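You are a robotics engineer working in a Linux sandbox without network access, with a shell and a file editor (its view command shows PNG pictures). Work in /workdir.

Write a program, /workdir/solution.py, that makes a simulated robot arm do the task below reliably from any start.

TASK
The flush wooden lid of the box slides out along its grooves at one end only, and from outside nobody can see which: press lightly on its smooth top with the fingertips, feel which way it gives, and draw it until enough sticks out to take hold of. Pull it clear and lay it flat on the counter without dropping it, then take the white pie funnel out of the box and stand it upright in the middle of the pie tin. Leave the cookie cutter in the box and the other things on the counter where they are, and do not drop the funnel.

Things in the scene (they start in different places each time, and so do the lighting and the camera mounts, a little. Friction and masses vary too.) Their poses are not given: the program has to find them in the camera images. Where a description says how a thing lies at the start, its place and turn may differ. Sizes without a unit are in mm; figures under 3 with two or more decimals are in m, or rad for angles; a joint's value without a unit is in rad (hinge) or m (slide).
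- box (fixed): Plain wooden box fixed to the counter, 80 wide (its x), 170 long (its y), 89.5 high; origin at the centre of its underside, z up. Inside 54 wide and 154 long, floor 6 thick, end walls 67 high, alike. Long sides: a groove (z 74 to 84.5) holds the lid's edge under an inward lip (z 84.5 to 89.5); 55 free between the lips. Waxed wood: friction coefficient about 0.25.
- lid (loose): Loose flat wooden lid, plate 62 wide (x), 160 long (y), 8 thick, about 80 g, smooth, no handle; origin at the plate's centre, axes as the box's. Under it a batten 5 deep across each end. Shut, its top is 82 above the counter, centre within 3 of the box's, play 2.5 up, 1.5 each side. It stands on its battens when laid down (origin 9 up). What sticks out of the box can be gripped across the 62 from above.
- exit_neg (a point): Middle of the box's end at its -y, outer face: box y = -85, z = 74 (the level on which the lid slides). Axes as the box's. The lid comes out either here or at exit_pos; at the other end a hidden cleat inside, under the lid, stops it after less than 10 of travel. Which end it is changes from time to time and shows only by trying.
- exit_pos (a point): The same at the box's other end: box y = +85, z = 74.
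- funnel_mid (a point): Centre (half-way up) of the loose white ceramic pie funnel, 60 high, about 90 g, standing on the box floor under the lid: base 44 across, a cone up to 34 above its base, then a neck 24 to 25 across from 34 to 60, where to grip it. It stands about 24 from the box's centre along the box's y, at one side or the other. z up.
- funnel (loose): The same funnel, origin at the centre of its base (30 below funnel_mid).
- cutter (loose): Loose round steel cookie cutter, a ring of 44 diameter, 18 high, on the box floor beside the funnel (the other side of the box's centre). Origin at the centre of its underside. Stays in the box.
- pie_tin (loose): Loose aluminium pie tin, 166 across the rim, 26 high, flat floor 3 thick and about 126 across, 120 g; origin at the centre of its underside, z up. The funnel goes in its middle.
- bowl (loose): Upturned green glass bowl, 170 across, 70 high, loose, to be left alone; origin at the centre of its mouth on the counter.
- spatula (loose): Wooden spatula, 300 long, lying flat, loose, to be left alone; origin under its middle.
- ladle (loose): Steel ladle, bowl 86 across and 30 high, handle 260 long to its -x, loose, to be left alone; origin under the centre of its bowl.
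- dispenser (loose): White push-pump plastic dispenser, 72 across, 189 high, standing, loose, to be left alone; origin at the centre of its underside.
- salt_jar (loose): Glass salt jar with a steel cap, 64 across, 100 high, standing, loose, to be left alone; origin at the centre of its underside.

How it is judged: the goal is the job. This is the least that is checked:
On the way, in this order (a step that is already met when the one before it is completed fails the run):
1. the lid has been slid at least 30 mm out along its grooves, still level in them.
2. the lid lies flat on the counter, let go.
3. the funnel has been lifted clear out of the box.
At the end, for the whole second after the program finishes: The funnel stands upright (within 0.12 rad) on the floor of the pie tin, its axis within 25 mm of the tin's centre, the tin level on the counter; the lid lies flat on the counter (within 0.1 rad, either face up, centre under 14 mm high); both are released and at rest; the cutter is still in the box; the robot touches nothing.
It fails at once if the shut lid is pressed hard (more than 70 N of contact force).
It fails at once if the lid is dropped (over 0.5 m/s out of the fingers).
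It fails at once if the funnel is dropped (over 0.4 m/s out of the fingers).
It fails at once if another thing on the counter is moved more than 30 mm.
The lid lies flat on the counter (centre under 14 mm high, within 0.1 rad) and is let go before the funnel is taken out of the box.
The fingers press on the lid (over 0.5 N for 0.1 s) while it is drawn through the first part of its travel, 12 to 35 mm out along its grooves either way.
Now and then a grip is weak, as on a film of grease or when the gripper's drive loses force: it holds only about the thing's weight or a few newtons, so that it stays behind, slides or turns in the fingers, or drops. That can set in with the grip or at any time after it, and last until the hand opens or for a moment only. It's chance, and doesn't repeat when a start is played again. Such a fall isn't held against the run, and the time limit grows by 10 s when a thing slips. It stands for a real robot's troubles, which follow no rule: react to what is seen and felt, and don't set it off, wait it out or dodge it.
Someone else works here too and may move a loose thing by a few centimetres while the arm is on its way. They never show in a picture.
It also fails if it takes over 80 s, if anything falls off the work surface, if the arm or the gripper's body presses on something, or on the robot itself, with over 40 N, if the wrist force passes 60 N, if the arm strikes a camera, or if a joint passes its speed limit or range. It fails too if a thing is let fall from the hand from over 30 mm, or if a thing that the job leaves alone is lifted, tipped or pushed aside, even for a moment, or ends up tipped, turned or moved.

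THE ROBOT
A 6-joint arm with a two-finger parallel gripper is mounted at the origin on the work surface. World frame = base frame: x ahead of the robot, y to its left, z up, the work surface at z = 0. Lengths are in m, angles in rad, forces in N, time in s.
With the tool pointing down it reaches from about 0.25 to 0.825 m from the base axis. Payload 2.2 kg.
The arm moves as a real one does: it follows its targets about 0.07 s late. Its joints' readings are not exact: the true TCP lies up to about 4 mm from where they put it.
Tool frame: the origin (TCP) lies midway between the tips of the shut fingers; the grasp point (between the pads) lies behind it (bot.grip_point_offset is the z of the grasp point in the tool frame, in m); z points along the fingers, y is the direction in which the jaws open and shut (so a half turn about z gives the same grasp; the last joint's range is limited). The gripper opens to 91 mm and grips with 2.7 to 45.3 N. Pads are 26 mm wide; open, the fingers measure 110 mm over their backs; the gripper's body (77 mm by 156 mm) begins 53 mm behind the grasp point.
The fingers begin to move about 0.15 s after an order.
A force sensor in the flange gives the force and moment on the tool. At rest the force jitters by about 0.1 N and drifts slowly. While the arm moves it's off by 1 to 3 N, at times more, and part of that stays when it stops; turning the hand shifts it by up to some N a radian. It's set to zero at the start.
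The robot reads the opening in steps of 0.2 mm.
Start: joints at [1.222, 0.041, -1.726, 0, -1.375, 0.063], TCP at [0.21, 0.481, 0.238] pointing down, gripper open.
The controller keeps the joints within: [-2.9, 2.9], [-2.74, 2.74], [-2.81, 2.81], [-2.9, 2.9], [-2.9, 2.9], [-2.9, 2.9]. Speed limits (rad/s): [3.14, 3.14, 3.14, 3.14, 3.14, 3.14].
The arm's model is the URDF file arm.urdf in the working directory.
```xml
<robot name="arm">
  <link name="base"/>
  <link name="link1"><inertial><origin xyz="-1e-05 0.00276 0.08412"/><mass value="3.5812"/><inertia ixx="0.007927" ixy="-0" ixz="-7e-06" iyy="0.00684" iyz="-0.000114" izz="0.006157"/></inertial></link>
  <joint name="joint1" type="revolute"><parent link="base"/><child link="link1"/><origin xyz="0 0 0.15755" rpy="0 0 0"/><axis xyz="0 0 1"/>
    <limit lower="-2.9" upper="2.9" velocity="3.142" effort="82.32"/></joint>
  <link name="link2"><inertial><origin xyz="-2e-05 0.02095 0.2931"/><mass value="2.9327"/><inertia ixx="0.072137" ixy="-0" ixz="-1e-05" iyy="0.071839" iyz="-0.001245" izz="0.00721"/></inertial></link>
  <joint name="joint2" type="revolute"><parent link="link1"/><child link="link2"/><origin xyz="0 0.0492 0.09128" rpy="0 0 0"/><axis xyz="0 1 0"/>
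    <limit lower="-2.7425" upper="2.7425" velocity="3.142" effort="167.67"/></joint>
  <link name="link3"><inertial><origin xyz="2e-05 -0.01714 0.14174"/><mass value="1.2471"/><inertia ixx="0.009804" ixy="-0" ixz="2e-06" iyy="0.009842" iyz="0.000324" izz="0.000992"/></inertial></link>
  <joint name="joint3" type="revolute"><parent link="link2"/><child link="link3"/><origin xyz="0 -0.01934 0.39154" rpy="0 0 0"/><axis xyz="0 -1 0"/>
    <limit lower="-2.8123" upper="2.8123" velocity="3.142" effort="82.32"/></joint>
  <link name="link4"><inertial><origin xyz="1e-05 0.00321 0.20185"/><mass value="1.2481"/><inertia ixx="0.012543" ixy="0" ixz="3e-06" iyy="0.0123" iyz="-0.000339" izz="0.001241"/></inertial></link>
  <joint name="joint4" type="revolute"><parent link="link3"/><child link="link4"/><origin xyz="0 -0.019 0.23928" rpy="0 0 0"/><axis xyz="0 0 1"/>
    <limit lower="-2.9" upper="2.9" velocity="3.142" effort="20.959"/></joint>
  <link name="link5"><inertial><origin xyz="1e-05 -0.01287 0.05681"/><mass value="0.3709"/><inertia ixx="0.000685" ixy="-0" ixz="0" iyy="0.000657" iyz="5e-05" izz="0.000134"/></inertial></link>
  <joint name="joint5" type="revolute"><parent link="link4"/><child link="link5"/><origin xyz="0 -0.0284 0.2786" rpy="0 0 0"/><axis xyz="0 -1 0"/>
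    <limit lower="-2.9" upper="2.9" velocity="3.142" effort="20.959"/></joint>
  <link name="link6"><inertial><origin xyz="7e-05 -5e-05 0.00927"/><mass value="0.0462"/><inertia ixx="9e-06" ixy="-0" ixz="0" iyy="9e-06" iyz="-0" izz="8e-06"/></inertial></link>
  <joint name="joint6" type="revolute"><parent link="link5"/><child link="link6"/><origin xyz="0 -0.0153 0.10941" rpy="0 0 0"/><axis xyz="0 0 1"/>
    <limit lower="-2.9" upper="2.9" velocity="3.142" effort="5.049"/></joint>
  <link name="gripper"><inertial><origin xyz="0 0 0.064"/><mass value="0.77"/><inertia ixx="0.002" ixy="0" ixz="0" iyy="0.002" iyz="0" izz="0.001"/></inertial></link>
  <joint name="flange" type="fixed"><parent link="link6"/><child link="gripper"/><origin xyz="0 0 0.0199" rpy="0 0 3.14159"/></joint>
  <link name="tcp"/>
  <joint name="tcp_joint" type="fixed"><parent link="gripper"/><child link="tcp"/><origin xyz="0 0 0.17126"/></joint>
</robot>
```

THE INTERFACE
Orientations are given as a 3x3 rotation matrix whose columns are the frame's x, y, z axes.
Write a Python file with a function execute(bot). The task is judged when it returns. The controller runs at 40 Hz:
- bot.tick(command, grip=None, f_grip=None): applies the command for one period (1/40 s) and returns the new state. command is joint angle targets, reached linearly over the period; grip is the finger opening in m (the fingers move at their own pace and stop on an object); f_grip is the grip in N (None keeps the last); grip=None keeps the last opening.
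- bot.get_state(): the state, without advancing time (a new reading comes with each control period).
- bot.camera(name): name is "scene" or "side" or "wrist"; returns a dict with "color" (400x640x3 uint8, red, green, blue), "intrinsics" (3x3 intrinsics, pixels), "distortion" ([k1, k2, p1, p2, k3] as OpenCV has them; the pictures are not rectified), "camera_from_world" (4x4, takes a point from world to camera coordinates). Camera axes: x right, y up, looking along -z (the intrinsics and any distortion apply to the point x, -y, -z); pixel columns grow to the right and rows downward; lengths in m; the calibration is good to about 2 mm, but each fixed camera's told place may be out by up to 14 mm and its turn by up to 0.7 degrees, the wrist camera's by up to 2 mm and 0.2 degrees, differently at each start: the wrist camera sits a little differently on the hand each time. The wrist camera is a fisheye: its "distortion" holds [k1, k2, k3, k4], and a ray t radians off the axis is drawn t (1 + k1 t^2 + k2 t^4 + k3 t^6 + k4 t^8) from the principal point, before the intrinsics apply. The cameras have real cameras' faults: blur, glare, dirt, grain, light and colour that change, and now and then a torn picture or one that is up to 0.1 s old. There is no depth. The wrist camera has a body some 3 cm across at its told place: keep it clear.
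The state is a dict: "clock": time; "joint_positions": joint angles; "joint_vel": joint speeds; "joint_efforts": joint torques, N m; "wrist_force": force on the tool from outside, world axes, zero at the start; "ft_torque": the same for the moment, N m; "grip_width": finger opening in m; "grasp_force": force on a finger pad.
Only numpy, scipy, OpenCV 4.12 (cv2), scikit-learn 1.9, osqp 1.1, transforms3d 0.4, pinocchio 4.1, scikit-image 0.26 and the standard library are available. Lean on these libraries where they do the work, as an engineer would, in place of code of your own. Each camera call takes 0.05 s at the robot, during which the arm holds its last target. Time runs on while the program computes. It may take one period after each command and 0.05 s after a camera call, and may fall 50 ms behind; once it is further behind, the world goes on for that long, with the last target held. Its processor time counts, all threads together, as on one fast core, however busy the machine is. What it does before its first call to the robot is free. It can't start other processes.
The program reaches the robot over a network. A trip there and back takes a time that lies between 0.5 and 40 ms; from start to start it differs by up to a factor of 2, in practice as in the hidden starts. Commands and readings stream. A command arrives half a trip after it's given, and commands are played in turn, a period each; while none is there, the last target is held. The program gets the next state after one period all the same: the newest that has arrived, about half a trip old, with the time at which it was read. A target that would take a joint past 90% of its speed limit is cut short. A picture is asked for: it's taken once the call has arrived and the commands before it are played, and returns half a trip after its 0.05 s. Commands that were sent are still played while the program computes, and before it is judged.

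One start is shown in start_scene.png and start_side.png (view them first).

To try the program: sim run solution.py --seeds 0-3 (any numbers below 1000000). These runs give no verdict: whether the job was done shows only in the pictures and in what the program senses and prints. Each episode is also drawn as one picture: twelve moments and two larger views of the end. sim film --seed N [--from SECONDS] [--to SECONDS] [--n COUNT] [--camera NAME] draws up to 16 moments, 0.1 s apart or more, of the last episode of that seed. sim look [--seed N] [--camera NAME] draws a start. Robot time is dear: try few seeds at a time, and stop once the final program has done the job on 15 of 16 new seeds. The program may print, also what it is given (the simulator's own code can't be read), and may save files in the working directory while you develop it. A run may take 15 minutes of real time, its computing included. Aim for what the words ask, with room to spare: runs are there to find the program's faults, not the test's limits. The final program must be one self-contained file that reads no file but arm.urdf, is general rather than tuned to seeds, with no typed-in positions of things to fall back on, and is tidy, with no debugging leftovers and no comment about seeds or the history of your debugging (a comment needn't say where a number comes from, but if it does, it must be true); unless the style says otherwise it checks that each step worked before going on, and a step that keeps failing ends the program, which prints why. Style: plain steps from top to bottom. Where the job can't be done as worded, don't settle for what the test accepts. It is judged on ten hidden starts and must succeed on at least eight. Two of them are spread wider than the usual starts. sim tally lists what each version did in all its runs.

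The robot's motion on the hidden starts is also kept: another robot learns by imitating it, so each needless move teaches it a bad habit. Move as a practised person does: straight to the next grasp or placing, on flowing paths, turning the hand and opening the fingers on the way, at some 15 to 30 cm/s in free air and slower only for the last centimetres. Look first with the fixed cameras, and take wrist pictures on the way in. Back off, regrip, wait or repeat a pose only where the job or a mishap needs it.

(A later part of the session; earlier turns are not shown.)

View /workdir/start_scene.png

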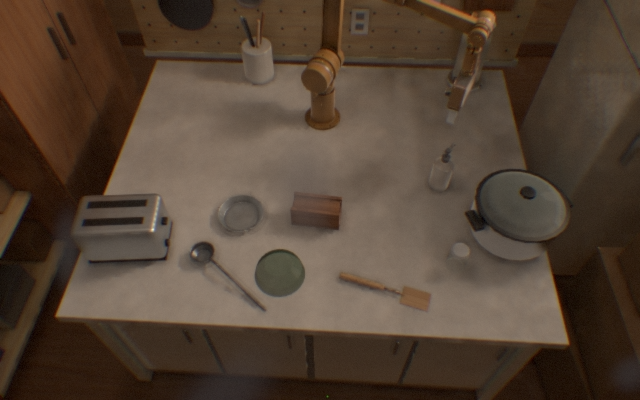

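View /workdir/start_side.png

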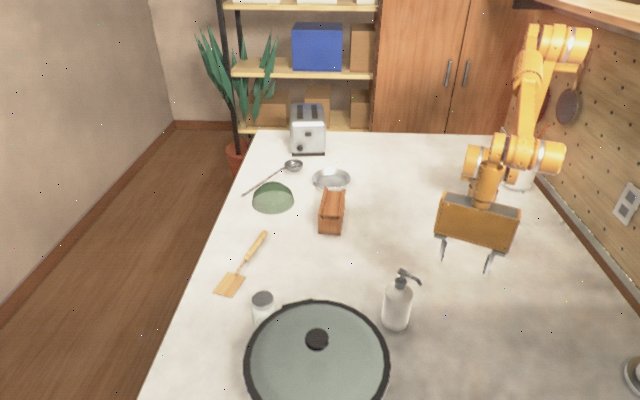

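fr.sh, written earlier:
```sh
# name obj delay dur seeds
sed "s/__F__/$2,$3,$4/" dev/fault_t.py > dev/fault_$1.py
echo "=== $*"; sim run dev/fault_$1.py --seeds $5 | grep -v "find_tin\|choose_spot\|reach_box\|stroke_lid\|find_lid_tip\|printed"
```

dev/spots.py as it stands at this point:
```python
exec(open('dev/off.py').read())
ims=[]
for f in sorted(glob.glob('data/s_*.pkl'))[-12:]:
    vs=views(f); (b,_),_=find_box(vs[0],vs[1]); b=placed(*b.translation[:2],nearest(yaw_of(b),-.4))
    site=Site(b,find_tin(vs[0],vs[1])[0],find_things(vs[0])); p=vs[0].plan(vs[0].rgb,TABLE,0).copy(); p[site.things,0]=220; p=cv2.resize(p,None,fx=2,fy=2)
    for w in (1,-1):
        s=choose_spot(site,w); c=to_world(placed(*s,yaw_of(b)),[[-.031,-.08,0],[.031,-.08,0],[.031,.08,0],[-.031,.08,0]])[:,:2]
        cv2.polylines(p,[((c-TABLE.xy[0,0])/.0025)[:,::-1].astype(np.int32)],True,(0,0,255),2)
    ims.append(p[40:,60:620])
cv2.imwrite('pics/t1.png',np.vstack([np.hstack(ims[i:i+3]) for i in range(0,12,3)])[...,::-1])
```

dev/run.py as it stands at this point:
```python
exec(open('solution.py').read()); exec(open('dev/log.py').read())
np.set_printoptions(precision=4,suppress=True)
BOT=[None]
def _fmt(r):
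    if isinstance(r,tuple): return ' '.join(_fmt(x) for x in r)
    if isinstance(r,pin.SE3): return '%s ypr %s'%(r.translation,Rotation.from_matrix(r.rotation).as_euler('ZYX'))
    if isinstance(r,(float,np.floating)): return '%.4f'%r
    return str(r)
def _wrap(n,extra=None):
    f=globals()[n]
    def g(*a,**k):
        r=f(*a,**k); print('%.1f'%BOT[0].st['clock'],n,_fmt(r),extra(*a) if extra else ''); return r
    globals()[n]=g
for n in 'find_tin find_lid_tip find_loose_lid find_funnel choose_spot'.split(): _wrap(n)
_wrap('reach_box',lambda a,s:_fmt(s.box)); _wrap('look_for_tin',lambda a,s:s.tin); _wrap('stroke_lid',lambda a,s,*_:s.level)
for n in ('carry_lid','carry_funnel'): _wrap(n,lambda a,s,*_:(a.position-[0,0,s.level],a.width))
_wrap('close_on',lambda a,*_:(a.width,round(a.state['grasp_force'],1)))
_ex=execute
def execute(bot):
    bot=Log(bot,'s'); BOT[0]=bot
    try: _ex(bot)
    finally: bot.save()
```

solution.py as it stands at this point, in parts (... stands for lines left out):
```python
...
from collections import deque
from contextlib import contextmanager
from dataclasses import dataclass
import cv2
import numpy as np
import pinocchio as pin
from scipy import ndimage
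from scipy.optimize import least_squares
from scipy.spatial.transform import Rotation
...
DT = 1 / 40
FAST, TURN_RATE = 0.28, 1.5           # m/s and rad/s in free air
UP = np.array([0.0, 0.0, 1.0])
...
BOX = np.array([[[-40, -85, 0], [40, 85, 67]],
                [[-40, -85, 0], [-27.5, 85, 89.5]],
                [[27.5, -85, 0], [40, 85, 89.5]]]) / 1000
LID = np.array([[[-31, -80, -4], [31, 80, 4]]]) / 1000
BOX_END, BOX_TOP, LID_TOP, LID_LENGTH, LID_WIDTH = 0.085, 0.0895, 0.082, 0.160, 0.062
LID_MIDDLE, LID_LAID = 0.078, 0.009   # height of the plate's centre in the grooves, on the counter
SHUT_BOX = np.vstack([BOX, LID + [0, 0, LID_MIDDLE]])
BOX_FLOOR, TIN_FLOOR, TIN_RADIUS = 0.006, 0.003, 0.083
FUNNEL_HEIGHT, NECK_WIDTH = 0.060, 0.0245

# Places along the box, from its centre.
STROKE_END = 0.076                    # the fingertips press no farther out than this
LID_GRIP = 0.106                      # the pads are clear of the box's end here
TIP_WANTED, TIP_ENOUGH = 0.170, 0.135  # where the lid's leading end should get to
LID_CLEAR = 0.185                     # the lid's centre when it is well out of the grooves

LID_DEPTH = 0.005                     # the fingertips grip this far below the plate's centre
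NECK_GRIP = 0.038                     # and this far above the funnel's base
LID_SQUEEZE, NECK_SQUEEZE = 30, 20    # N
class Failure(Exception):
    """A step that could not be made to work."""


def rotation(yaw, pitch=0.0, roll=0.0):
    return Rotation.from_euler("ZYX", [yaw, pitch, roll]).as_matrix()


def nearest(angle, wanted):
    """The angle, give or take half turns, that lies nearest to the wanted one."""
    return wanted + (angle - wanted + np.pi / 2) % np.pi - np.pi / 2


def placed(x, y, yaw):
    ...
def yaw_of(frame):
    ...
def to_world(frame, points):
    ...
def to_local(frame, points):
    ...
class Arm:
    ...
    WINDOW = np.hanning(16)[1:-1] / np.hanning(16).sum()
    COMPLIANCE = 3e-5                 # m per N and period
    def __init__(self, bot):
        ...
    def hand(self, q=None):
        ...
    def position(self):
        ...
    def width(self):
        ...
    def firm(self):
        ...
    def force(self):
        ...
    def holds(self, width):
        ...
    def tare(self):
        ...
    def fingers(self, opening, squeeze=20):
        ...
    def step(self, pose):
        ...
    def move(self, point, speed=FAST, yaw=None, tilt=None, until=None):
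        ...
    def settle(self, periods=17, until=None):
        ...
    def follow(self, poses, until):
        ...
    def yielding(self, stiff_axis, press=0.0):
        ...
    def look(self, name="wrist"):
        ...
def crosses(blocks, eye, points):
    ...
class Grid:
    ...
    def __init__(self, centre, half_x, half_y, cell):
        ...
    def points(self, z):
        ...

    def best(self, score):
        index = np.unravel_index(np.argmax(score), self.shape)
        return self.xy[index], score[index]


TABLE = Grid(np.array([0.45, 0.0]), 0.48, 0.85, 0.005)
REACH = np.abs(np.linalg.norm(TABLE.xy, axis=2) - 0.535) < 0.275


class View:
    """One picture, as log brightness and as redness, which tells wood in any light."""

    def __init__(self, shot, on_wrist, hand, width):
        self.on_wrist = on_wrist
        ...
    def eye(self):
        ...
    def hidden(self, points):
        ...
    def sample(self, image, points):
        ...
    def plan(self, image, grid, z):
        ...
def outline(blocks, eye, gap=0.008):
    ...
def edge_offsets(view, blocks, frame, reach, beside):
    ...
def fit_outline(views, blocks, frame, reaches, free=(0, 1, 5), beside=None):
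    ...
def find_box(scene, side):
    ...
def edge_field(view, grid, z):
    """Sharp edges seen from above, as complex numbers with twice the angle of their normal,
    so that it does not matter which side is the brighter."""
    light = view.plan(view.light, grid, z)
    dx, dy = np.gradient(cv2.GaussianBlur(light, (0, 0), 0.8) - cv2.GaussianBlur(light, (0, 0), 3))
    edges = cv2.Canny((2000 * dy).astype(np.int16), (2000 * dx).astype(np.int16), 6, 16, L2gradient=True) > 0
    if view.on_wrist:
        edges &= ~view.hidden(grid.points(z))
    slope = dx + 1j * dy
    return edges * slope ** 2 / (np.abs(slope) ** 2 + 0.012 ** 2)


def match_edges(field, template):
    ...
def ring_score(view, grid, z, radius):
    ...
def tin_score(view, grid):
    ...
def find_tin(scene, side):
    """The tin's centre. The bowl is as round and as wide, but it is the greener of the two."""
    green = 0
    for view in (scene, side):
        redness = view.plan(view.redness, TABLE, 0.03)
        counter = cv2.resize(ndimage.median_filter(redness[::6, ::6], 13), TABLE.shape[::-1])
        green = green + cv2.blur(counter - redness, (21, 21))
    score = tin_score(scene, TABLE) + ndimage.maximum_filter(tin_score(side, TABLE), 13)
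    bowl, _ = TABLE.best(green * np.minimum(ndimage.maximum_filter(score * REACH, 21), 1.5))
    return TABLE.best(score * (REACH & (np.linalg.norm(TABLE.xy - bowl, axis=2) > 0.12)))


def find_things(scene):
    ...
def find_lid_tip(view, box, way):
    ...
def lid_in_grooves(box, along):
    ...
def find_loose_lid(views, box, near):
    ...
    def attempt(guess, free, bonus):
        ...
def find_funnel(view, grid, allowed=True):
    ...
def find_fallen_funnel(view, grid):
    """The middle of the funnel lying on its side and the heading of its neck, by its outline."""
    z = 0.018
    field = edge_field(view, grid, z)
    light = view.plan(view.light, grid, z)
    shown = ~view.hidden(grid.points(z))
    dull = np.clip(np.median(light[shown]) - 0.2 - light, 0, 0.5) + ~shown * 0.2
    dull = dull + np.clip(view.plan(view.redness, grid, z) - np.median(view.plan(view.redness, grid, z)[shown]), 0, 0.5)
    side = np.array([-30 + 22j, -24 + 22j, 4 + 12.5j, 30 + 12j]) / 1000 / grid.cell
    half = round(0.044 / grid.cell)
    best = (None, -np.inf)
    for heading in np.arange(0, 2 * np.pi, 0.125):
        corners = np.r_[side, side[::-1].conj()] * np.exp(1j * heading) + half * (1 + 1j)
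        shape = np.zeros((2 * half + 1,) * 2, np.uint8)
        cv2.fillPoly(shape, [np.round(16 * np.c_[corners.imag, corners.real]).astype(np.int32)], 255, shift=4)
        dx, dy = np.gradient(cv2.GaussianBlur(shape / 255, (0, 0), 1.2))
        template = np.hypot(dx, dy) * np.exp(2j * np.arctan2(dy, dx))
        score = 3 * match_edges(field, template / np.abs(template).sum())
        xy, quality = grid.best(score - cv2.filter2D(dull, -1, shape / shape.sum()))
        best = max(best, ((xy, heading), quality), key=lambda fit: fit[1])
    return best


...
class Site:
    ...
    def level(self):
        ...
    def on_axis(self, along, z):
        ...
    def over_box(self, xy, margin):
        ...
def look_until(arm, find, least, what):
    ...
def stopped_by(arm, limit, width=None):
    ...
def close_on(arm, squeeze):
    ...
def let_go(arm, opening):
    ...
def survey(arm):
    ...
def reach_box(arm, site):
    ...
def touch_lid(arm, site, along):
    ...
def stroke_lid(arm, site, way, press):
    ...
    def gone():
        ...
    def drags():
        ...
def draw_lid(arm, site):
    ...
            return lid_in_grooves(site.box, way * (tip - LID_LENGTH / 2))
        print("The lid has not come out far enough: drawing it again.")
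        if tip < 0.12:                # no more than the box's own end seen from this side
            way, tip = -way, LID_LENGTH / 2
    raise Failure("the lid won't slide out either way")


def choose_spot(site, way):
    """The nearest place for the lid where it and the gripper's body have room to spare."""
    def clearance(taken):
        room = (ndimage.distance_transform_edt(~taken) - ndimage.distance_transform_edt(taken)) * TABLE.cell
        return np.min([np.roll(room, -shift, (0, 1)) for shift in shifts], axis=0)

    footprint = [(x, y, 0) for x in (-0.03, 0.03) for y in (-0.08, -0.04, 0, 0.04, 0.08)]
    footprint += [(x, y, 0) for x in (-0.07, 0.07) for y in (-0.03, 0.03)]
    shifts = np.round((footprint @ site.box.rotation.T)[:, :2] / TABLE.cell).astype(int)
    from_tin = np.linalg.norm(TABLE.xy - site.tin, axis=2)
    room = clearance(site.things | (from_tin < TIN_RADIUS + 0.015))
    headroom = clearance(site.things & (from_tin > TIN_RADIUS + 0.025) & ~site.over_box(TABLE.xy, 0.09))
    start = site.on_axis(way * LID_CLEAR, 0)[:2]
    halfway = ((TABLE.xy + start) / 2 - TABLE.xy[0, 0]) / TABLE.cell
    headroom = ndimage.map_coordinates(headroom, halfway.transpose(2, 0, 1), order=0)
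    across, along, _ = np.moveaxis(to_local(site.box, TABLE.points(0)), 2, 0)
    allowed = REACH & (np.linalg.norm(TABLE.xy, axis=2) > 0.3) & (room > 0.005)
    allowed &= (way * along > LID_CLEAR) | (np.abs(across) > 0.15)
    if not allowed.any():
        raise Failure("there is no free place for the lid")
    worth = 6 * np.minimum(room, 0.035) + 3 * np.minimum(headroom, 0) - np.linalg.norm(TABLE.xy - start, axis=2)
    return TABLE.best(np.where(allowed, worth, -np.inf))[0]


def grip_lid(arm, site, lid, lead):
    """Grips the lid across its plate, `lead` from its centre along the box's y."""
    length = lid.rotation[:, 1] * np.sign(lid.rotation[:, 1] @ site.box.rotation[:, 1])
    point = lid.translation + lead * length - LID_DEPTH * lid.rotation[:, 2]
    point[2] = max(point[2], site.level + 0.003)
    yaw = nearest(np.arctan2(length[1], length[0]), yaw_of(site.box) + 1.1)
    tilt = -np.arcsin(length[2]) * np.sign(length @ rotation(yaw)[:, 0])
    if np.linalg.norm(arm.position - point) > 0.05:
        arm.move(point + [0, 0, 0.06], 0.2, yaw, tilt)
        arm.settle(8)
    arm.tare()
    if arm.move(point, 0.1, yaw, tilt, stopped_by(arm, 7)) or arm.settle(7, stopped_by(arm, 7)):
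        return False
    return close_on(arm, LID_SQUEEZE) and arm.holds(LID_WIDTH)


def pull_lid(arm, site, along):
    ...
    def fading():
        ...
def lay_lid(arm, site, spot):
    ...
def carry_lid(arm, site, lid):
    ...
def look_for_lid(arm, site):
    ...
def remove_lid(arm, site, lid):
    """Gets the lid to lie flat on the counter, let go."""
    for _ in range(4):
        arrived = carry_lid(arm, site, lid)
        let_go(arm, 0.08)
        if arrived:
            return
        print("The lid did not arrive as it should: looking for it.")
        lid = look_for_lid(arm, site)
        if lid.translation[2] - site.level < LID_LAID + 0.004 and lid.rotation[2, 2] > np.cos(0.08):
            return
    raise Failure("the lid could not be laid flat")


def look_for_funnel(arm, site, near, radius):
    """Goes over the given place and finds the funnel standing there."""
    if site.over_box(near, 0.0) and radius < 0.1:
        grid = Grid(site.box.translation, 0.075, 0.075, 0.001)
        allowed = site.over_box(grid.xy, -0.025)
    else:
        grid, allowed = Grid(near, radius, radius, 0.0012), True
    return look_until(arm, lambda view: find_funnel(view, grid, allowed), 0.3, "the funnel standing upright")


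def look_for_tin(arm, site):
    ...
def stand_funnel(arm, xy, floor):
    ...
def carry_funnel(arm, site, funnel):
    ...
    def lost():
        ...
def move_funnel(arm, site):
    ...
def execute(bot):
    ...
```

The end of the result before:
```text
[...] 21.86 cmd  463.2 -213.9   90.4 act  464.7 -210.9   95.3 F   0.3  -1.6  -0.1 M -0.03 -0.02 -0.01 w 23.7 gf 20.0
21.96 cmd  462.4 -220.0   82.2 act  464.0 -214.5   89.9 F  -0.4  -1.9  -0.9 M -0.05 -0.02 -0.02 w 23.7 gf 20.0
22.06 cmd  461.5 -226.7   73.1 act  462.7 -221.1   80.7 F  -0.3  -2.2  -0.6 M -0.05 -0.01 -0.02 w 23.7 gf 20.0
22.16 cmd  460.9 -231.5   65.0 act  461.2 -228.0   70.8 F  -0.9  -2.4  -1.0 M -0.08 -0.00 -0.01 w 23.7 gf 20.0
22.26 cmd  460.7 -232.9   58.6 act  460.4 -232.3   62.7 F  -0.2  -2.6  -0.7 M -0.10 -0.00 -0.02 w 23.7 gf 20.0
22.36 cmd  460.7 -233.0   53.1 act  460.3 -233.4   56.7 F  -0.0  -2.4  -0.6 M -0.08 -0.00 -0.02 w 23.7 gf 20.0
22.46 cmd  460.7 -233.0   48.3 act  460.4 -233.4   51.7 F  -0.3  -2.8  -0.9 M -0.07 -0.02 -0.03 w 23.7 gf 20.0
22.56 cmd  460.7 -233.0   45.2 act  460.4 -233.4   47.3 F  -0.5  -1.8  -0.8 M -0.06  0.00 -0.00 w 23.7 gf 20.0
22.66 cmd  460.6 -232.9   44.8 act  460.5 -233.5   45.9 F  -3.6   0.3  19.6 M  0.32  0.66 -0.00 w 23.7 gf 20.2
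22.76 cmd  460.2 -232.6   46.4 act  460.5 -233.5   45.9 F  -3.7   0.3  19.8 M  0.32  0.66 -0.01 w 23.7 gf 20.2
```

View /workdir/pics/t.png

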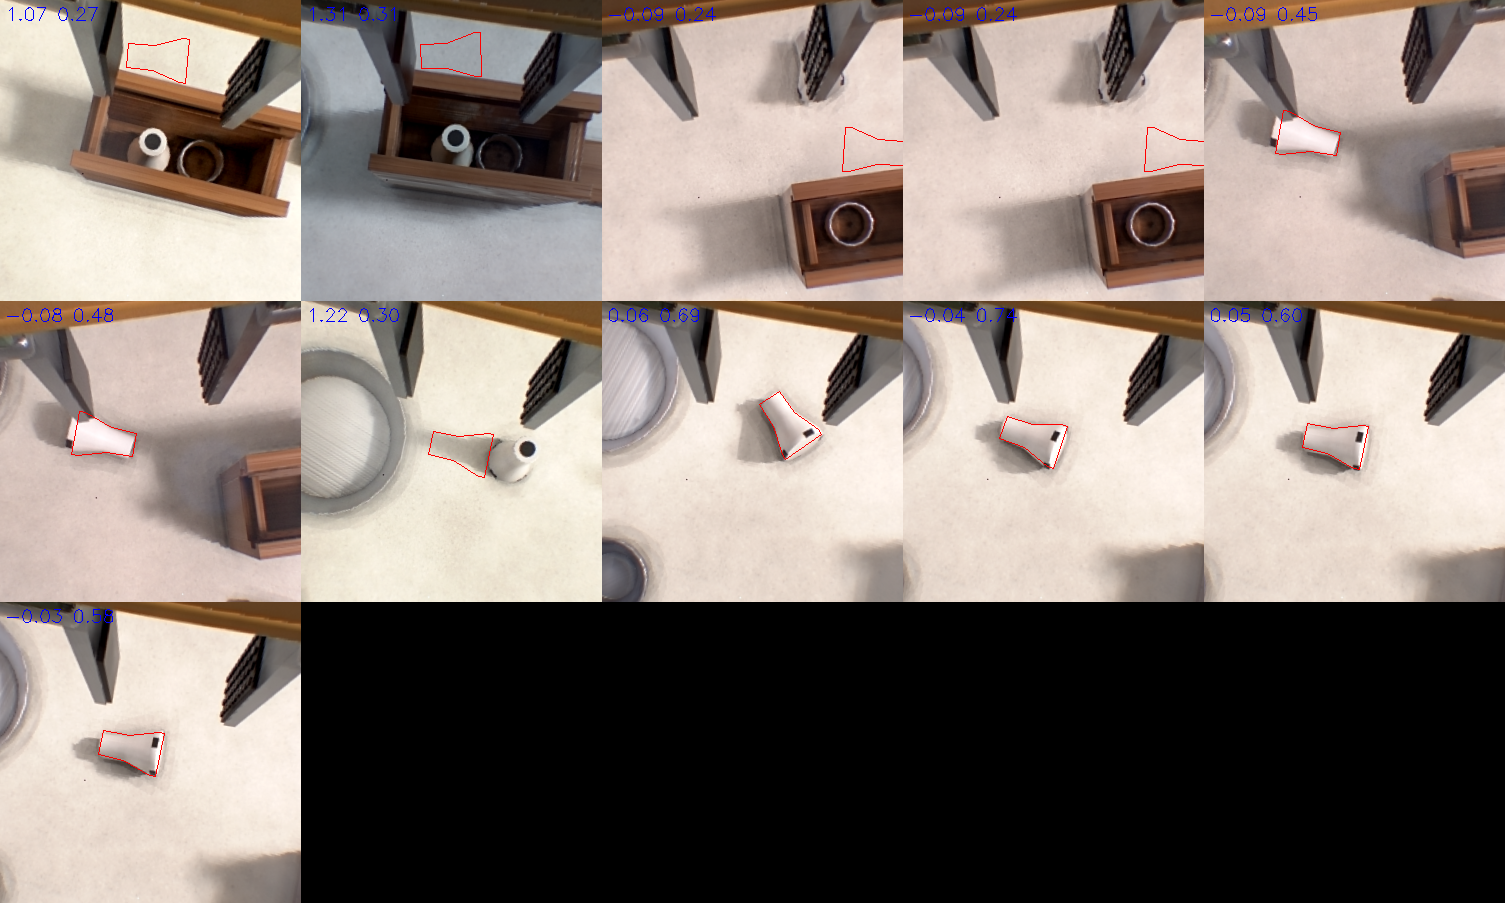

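```bash
cd /workdir; cat > dev/t9.py <<'E'
exec(open('dev/off.py').read())
for f in sorted(glob.glob(sys.argv[1])):
    d=pickle.load(open(f,'rb'))['ticks']; out=[]; t0=None
    for i,(q,g,fg,s) in enumerate(d):
        if g!=0: t0=None; continue
        if t0 is None and s['grasp_force']>.8*fg and s['grip_width']>.02:
            t0=s['clock']; rep=False
            if s['grip_width']<.03:
                seg=d[i:i+26]; P=np.array([fk(x[3]['joint_positions']).translation for x in seg]); F=np.array([x[3]['wrist_force'] for x in seg]); k=P[:,2]<.125
                dv=(P-P[0])[k,:2]; out.append('lift dx %.1f..%.1f F %.1f'%(dv[:,0].min()*1e3,dv[:,0].max()*1e3,np.linalg.norm((F-F[3])[k,:2],axis=1).max()))
        elif t0 is not None and not rep and s['grasp_force']<.7*fg:
            rep=True; out.append('DIP w%.0f +%.2fs '%(s['grip_width']*1e3,s['clock']-t0)+' '.join('%.0f'%x[3]['grasp_force'] for x in d[i:i+8]))
    print(f[7:16],' | '.join(out))
E
python dev/t9.py 'data/s_*.pkl'
```

```text
221367347 DIP w62 +0.22s 9 20 20 20 20 20 20 0
221373082 lift dx -4.2..0.0 F 3.6
221373810 lift dx -5.4..0.0 F 2.2
221375166 lift dx -5.5..0.0 F 2.0
221398171 lift dx -5.1..0.0 F 1.4
221403930 lift dx -5.3..0.0 F 1.5
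221492818 lift dx -5.3..0.0 F 1.3
221493251 lift dx -5.4..0.0 F 1.5
221494908 lift dx -4.4..0.0 F 1.6
221496603 lift dx -5.2..0.0 F 1.0
221519844 lift dx -5.2..0.0 F 1.3
221521143 lift dx -4.4..0.0 F 1.0
221522921 lift dx -5.4..0.0 F 1.6
221524889 lift dx -5.2..0.0 F 2.0
221606767 lift dx -5.3..0.0 F 1.9
221641963 lift dx -5.5..0.0 F 1.8
221686842 lift dx -5.3..0.0 F 1.5
221717353 lift dx -5.3..0.0 F 1.6 | lift dx -5.4..0.0 F 2.0 | DIP w24 +2.40s 8 20 20 20 20 20 20 20
221808265 lift dx -1.1..0.0 F 1.5 | DIP w24 +0.20s 11 5 4 3 3 3 3 3 | lift dx -5.1..0.0 F 1.5 | DIP w24 +2.04s 10 8 20 20 20 20 20 20
221812923 lift dx -4.2..0.0 F 2.7
221837086 lift dx -5.4..0.0 F 1.3
221837848 lift dx -4.4..0.0 F 3.0
221870897 DIP w62 +0.27s 9 20 20 20 20 20 20 0 | lift dx -5.2..0.1 F 1.0 | lift dx -4.8..0.0 F 1.9
221878904 DIP w62 +0.20s 13 7 20 20 20 20 20 20 | lift dx -5.3..0.0 F 1.7
```

```bash
cd /workdir; python - <<'E'
s=open('solution.py').read()
a=s.index("def choose_spot"); b=s.index("def grip_lid")
s=s[:a]+'''def clearance(taken, footprint):
    """For each cell of TABLE, how far a footprint put there keeps from the taken cells."""
    room = (ndimage.distance_transform_edt(~taken) - ndimage.distance_transform_edt(taken)) * TABLE.cell
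    return np.min([np.roll(room, -shift, (0, 1)) for shift in np.round(footprint / TABLE.cell).astype(int)], axis=0)


def choose_spot(site, way):
    """The nearest place for the lid where it and the gripper's body have room to spare."""
    footprint = [(x, y) for x in (-0.03, 0.03) for y in (-0.08, -0.04, 0, 0.04, 0.08)]
    footprint += [(x, y) for x in (-0.07, 0.07) for y in (-0.03, 0.03)]
    footprint = footprint @ site.box.rotation[:2, :2].T
    room = clearance(site.things | within(site.tin, TIN_RADIUS + 0.015), footprint)
    headroom = clearance(site.things & ~within(site.tin, TIN_RADIUS + 0.025) & ~site.over_box(TABLE.xy, 0.09),
                         footprint)
    start = site.on_axis(way * LID_CLEAR, 0)[:2]
    halfway = ((TABLE.xy + start) / 2 - TABLE.xy[0, 0]) / TABLE.cell
    headroom = ndimage.map_coordinates(headroom, halfway.transpose(2, 0, 1), order=0)
    across, along, _ = np.moveaxis(to_local(site.box, TABLE.points(0)), 2, 0)
    allowed = REACH & ~within(0, 0.3) & (room > 0.005) & ((way * along > LID_CLEAR) | (np.abs(across) > 0.15))
    if not allowed.any():
        raise Failure("there is no free place for the lid")
    worth = 6 * np.minimum(room, 0.035) + 3 * np.minimum(headroom, 0) - np.linalg.norm(TABLE.xy - start, axis=2)
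    return TABLE.best(np.where(allowed, worth, -np.inf))[0]


'''+s[b:]
s=s.replace('''REACH = np.abs(np.linalg.norm(TABLE.xy, axis=2) - 0.535) < 0.275
''','''

def within(centre, radius):
    return np.linalg.norm(TABLE.xy - centre, axis=2) < radius


REACH = within(0, 0.81) & ~within(0, 0.26)
''')
s=s.replace("(REACH & (np.linalg.norm(TABLE.xy - bowl, axis=2) > 0.12))","(REACH & ~within(bowl, 0.12))")
s=s.replace('''    """Gets the lid to lie flat on the counter, let go."""''','''    """Gets the lid to lie flat on the counter, let go, and returns its place."""''')
s=s.replace('''        if arrived:
            return
        print("The lid did''','''        if arrived:
            return arm.position[:2]
        print("The lid did''').replace('''np.cos(0.08):
            return
''','''np.cos(0.08):
            return lid.translation[:2]
''')
a=s.index("def look_for_funnel")
s=s[:a]+'''def reach_funnel(arm, site):
    """Brings the hand over the open box, jaws along it, and finds the funnel inside."""
    x, y, _ = site.box.translation
    yaw = nearest(yaw_of(site.box), np.arctan2(y, x))
    arm.move([*arm.position[:2], max(arm.position[2], 0.125)])
    arm.fingers(0.056)
    arm.move([*([x, y] - 0.015 * heading(yaw)), 0.135], yaw=yaw)
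    arm.settle()
    grid = Grid(site.box.translation, 0.075, 0.075, 0.001)
    return look_until(arm, lambda view: find_funnel(view, grid, site.over_box(grid.xy, -0.025)), 0.2, "the funnel")


def look_for_tin(arm, site):
    grid = Grid(site.tin, 0.16, 0.16, 0.002)
    site.tin = look_until(arm, lambda view: grid.best(tin_score(view, grid)), 0.7, "the tin")


def grip_neck(arm, point, tilt=None):
    arm.tare()
    if arm.move(point, 0.1, tilt=tilt, until=stopped_by(arm, 8)) or arm.settle(5, stopped_by(arm, 8)):
        return False
    return close_on(arm, NECK_SQUEEZE) and arm.holds(NECK_WIDTH)


def stand_funnel(arm, xy, floor):
    """Lowers the funnel until it is felt to stand: it pushes back, or rides up in a weak grip."""
    arm.tare()
    width = arm.width
    for above, speed, limit in ((0.025, 0.12, 6), (0.007, 0.06, 4), (-0.015, 0.02, 3)):
        pushes_back = stopped_by(arm, limit, NECK_WIDTH)
        z = floor + NECK_GRIP + above
        if z < arm.pose[2] and arm.move([*xy, z], speed, until=lambda: pushes_back() or arm.width > width + 0.001):
            return arm.holds(NECK_WIDTH)
    return False


def carry_funnel(arm, site, funnel):
    """Grips the funnel by its neck and stands it in the tin. Tells whether all went well."""
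    def lost():
        return not arm.holds(NECK_WIDTH)

    inside = site.over_box(funnel, 0.0)
    floor = site.level + (BOX_FLOOR if inside else TIN_FLOOR)
    if inside:
        across, along, _ = to_local(site.box, [*funnel, 0])
        funnel = to_world(site.box, [np.clip(across, -0.004, 0.004), along, 0])[:2]
    toward = site.tin - funnel
    route = np.linspace(funnel, site.tin - toward * min(1, 0.025 / np.linalg.norm(toward)), 40)
    high = route[site.over_box(route, 0.035)]

    # Grip it and lift it straight up. The arm lags toward its base as it starts to rise, so aim a little out.
    above = funnel * (1 + 0.003 / np.linalg.norm(funnel))
    arm.move([*funnel, 0.105], 0.15)
    for _ in range(3):
        if not grip_neck(arm, [*funnel, floor + NECK_GRIP]):
            return False
        lift = [[*above, floor + NECK_GRIP + 0.015], [*above, 0.155 if len(high) else 0.095]]
        if not any(arm.move(leg, 0.18, until=lambda: lost() or not arm.firm) for leg in lift):
            break
        print("The grip on the funnel faded: putting it down to grip it afresh.")
        if lost() or not stand_funnel(arm, funnel, floor):
            return False
        let_go(arm, 0.045)
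    else:
        return False

    # Keep it high until past the box, look at the tin from just short of its centre, and set it down.
    legs = [[*xy, 0.15] for xy in high[-1:]] + [[*route[-1], 0.095]]
    if any(arm.move(leg, until=lost) for leg in legs) or arm.settle(until=lost):
        return False
    look_for_tin(arm, site)
    return stand_funnel(arm, site.tin, site.level + TIN_FLOOR)


def look_for_funnel(arm, site, near):
    """Finds the funnel after a mishap. Returns its place, and its neck's heading if it has toppled."""
    arm.move([*arm.position[:2], max(arm.position[2], 0.13)], 0.2, tilt=0.0)
    for look in range(5):
        arm.move([*(near - 0.055 * heading(arm.pose[3])), 0.15])
        arm.settle(22)
        view = arm.look()
        xy, quality = find_funnel(view, Grid(near, 0.16, 0.16, 0.0012))
        if quality > 0.35:
            return xy, None
        (xy, neck), quality = find_fallen_funnel(view, Grid(near, 0.16, 0.16, 0.0015))
        if quality > 0.42 and look > 0 and np.linalg.norm(xy - near) < 0.008:     # it has stopped rolling
            return xy, neck
        near = xy if quality > 0.38 else near + 0.08 * heading(2.1 * look)
    raise Failure("the funnel is lost from sight")


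def right_funnel(arm, site, lid, middle, neck):
    """Takes the toppled funnel to an open place and stands it up: the hand leans one way to
    grip it and swings over to the other."""
    low = within(site.tin, TIN_RADIUS + 0.02) | within(lid, 0.1)
    swing = np.array([(x, y) for x in (-0.07, 0, 0.07) for y in np.linspace(-0.22, 0.22, 9)])
    room = np.minimum(clearance(site.things | low, np.zeros((1, 2))) - 0.08, clearance(site.things & ~low, swing))
    allowed = within(0, 0.65) & ~within(0, 0.32) & (np.abs(TABLE.xy[..., 1]) < 0.6 * TABLE.xy[..., 0])
    worth = 10 * np.minimum(room, 0.015) - np.linalg.norm(TABLE.xy - middle, axis=2)
    spot, _ = TABLE.best(np.where(allowed, worth, -np.inf))

    # Pick it up as it lies and lay it down there, along y.
    point = middle + 0.018 * heading(neck)
    yaw = nearest(neck, np.arctan2(point[1], point[0]))
    side = np.sign(np.cos(neck - yaw))
    floor = site.level + TIN_FLOOR * (np.linalg.norm(middle - site.tin) < TIN_RADIUS)
    arm.fingers(0.05)
    arm.move([*point, 0.11], yaw=yaw)
    arm.move([*point, 0.06], 0.15)
    arm.settle(8)
    if not grip_neck(arm, [*point, floor + 0.006]):
        return
    yaw = nearest(np.pi / 2, yaw)
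    arm.move([*point, 0.11], 0.2)
    arm.move([*spot, 0.11], yaw=yaw)
    arm.move([*spot, 0.025], 0.15)
    arm.settle(8)
    arm.tare()
    arm.move([*spot, site.level + 0.002], 0.02, until=stopped_by(arm, 3, NECK_WIDTH))
    if not arm.holds(NECK_WIDTH):
        return
    let_go(arm, 0.04)

    # Grip it again leaning over its neck, swing it upright and set it down.
    point = spot - 0.008 * side * heading(yaw)
    arm.move([*point, site.level + 0.013], 0.1, tilt=0.8 * side)
    arm.settle(10)
    if not close_on(arm, NECK_SQUEEZE):
        return
    arm.move([*point, 0.035], 0.1)
    arm.move([*point, 0.058], 0.1, tilt=(0.8 - TOPPLED) * side)
    arm.settle()
    stand_funnel(arm, point, site.level + 0.002)


def move_funnel(arm, site, funnel, lid):
    """Gets the funnel to stand in the middle of the tin, let go."""
    neck = None
    for _ in range(5):
        arrived = False
        if neck is None:
            arrived = carry_funnel(arm, site, funnel)
        else:
            print("The funnel has toppled: standing it up.")
            right_funnel(arm, site, lid, funnel, neck)
        near = arm.position[:2]
        let_go(arm, 0.056)
        arm.move(arm.position - 0.07 * arm.hand().rotation[:, 2], 0.2)
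        if arrived:
            arm.settle()
            funnel, quality = find_funnel(arm.look(), Grid(near, 0.05, 0.05, 0.0012))
        if not arrived or quality < 0.35:
            print("The funnel does not stand in the tin: looking for it.")
            funnel, neck = look_for_funnel(arm, site, near)
        if neck is None and np.linalg.norm(funnel - site.tin) < TIN_RADIUS:
            look_for_tin(arm, site)
            if np.linalg.norm(funnel - site.tin) < 0.012:
                return
    raise Failure("the funnel could not be stood in the middle of the tin")


def execute(bot):
    arm = Arm(bot)
    try:
        site = survey(arm)
        reach_box(arm, site)
        drawn_lid = draw_lid(arm, site)
        laid_lid = remove_lid(arm, site, drawn_lid)
        funnel = reach_funnel(arm, site)
        move_funnel(arm, site, funnel, laid_lid)
        print("Done: the lid lies on the counter and the funnel stands in the tin.")
    except Failure as why:
        print(f"Stopped: {why}.")
'''
s=s.replace('''FUNNEL_HEIGHT, NECK_WIDTH = 0.060, 0.0245
''','''FUNNEL_HEIGHT, NECK_WIDTH = 0.060, 0.0245
TOPPLED = 1.74                        # rad from upright when the funnel rests on its rim and neck
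''')
s=s.replace('''def nearest(''','''def heading(yaw):
    return np.array([np.cos(yaw), np.sin(yaw)])


def nearest(''')
s=s.replace("for heading in np.arange(0, 2 * np.pi, 0.125)","for neck in np.arange(0, 2 * np.pi, 0.125)").replace("np.exp(1j * heading)","np.exp(1j * neck)").replace("((xy, heading), quality)","((xy, neck), quality)")
s=s.replace('''    dull = np.clip(np.median(light[shown]) - 0.2 - light, 0, 0.5) + ~shown * 0.2
    dull = dull + np.clip(view.plan(view.redness, grid, z) - np.median(view.plan(view.redness, grid, z)[shown]), 0, 0.5)
''','''    not_white = (np.clip(np.median(light[shown]) - 0.2 - light, 0, 0.5) + 0.2 * ~shown
                 + np.clip(redness - np.median(redness[shown]), 0, 0.5))
''').replace('''    light = view.plan(view.light, grid, z)
    shown''','''    light, redness = view.plan(view.light, grid, z), view.plan(view.redness, grid, z)
    shown''').replace("cv2.filter2D(dull,","cv2.filter2D(not_white,")
open('solution.py','w').write(s)
E
sed -i "s/find_loose_lid find_funnel/find_loose_lid find_fallen_funnel find_funnel/" dev/run.py
cat > dev/ik.py <<'E'
exec(open('dev/off.py').read())
class B:
    def __init__(s): s.q=np.array([1.222,0.041,-1.726,0,-1.375,0.063]); s.mx=np.zeros(6); s.v=0
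    def get_state(s): return dict(joint_positions=s.q,wrist_force=np.zeros(3))
    def tick(s,q,g,f): s.v=max(s.v,np.abs(q-s.q).max()*40); s.q=q; s.mx=np.maximum(s.mx,np.abs(q)); return s.get_state()
for p in ([.32,0],[.3,.18],[.3,-.18],[.55,.33],[.55,-.33],[.65,0]):
  for yaw in (1.57,-1.57):
    b=B(); a=Arm(b)
    try:
        a.move([*p,.11],yaw=0); b.v=0; a.move([*p,.11],yaw=yaw)
        for t,z in ((.8,.013),(-.94,.04),(.94,.04),(0,.13)): a.move([*p,z],.1,tilt=t); a.settle()
        print(p,yaw,b.mx,round(b.v,2))
    except Failure as e: print(p,yaw,e,a.pose)
E
python dev/ik.py; bash dev/fr.sh g 1 0.9 0.3 8-9 | grep -v close_on.True
```

```text
[0.32, 0] 1.57 [1.222  0.4813 2.4679 0.7434 1.4153 2.5666] 2.44
[0.32, 0] -1.57 [1.222  0.4813 2.4648 0.7427 1.4158 2.6912] 2.46
[0.3, 0.18] 1.57 [1.222  0.4491 2.4687 1.0289 1.5593 2.3996] 2.65
[0.3, 0.18] -1.57 [1.222  0.4487 2.4708 1.0281 1.5588 2.7913] 2.83
[0.3, -0.18] 1.57 [1.222  0.6456 2.5955 1.0268 1.5948 2.6908] 2.73
[0.3, -0.18] -1.57 [1.222  0.6456 2.5944 1.0278 1.5953 2.5583] 2.58
[0.55, 0.33] 1.57 [1.2219 1.0167 1.7734 1.1536 1.7986 2.1244] 2.05
[0.55, 0.33] -1.57 [1.2219 1.016  1.7724 1.1526 1.7975 2.5041] 2.17
[0.55, -0.33] 1.57 [1.2219 1.0158 2.154  1.2281 1.8449 2.4018] 2.35
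[0.55, -0.33] -1.57 [1.2219 1.0166 2.154  1.2295 1.8459 2.2991] 2.22
[0.65, 0] 1.57 [1.2219 0.7846 1.9056 0.8745 1.4721 2.217 ] 1.71
[0.65, 0] -1.57 [1.2219 0.7845 1.9056 0.8738 1.4733 2.3421] 1.71
=== g 1 0.9 0.3 8-9
seed 8: ran (27.41 s, 0.15 s of it while the program computed)
  peaks (forces smoothed over 0.04 s; joint_speed as a share of its limit): {'wrist_N': 17.48, 'joint_speed': 0.35}; upsets: ['pie_tin was moved 16 mm at 21.9 s']
    10.6 carry_lid True (array([0.4625, 0.2618, 0.0062]), 0.061712)
    12.8 find_funnel [0.5773 0.0657] 0.9939 
    15.9 carry_funnel False (array([ 0.517 , -0.069 ,  0.1522]), 0.0174)
    The funnel does not stand in the tin: looking for it.
    17.7 find_funnel [0.5866 0.0162] 0.5626 
    22.6 look_for_tin None [ 0.3985 -0.3196]
    24.4 carry_funnel False (array([ 0.3986, -0.3195,  0.0308]), 0.031784)
    The funnel does not stand in the tin: looking for it.
    26.0 find_funnel [ 0.3902 -0.3195] 1.3780 
    26.0 look_for_tin None [ 0.3985 -0.3196]
    Done: the lid lies on the counter and the funnel stands in the tin.
    log data/s_222122108.pkl
seed 9: ran (38.78 s, 0.89 s of it while the program computed)
  peaks (forces smoothed over 0.04 s; joint_speed as a share of its limit): {'wrist_N': 17.37, 'joint_speed': 0.69}; upsets: ['pie_tin was moved 22 mm at 21.7 s']
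    10.8 carry_lid True (array([0.3918, 0.2974, 0.004 ]), 0.061712)
    13.1 find_funnel [0.6058 0.1009] 1.0707 
    16.2 carry_funnel False (array([ 0.5587, -0.0386,  0.1449]), 0.0174)
    The funnel does not stand in the tin: looking for it.
    18.0 find_funnel [0.5983 0.1138] -0.0140 
    18.0 find_fallen_funnel [ 0.5557 -0.0881] 1.3750 0.6211 
    19.2 find_funnel [0.6109 0.0667] -0.0578 
    19.2 find_fallen_funnel [ 0.5512 -0.0911] 1.3750 0.6706 
    The funnel has toppled: standing it up.
    The funnel does not stand in the tin: looking for it.
    31.7 find_funnel [ 0.4023 -0.0768] 0.7430 
    34.9 look_for_tin None [ 0.4558 -0.2715]
    36.3 carry_funnel True (array([ 0.4558, -0.2722,  0.0433]), 0.023664)
    37.3 find_funnel [ 0.457  -0.2734] 1.1202 
    37.3 look_for_tin None [ 0.4558 -0.2715]
    Done: the lid lies on the counter and the funnel stands in the tin.
    log data/s_222139827.pkl
seed 8 drawn, picture: /workdir/pics/film_59_8.png
seed 9 drawn, picture: /workdir/pics/film_59_9.png
2 run
```

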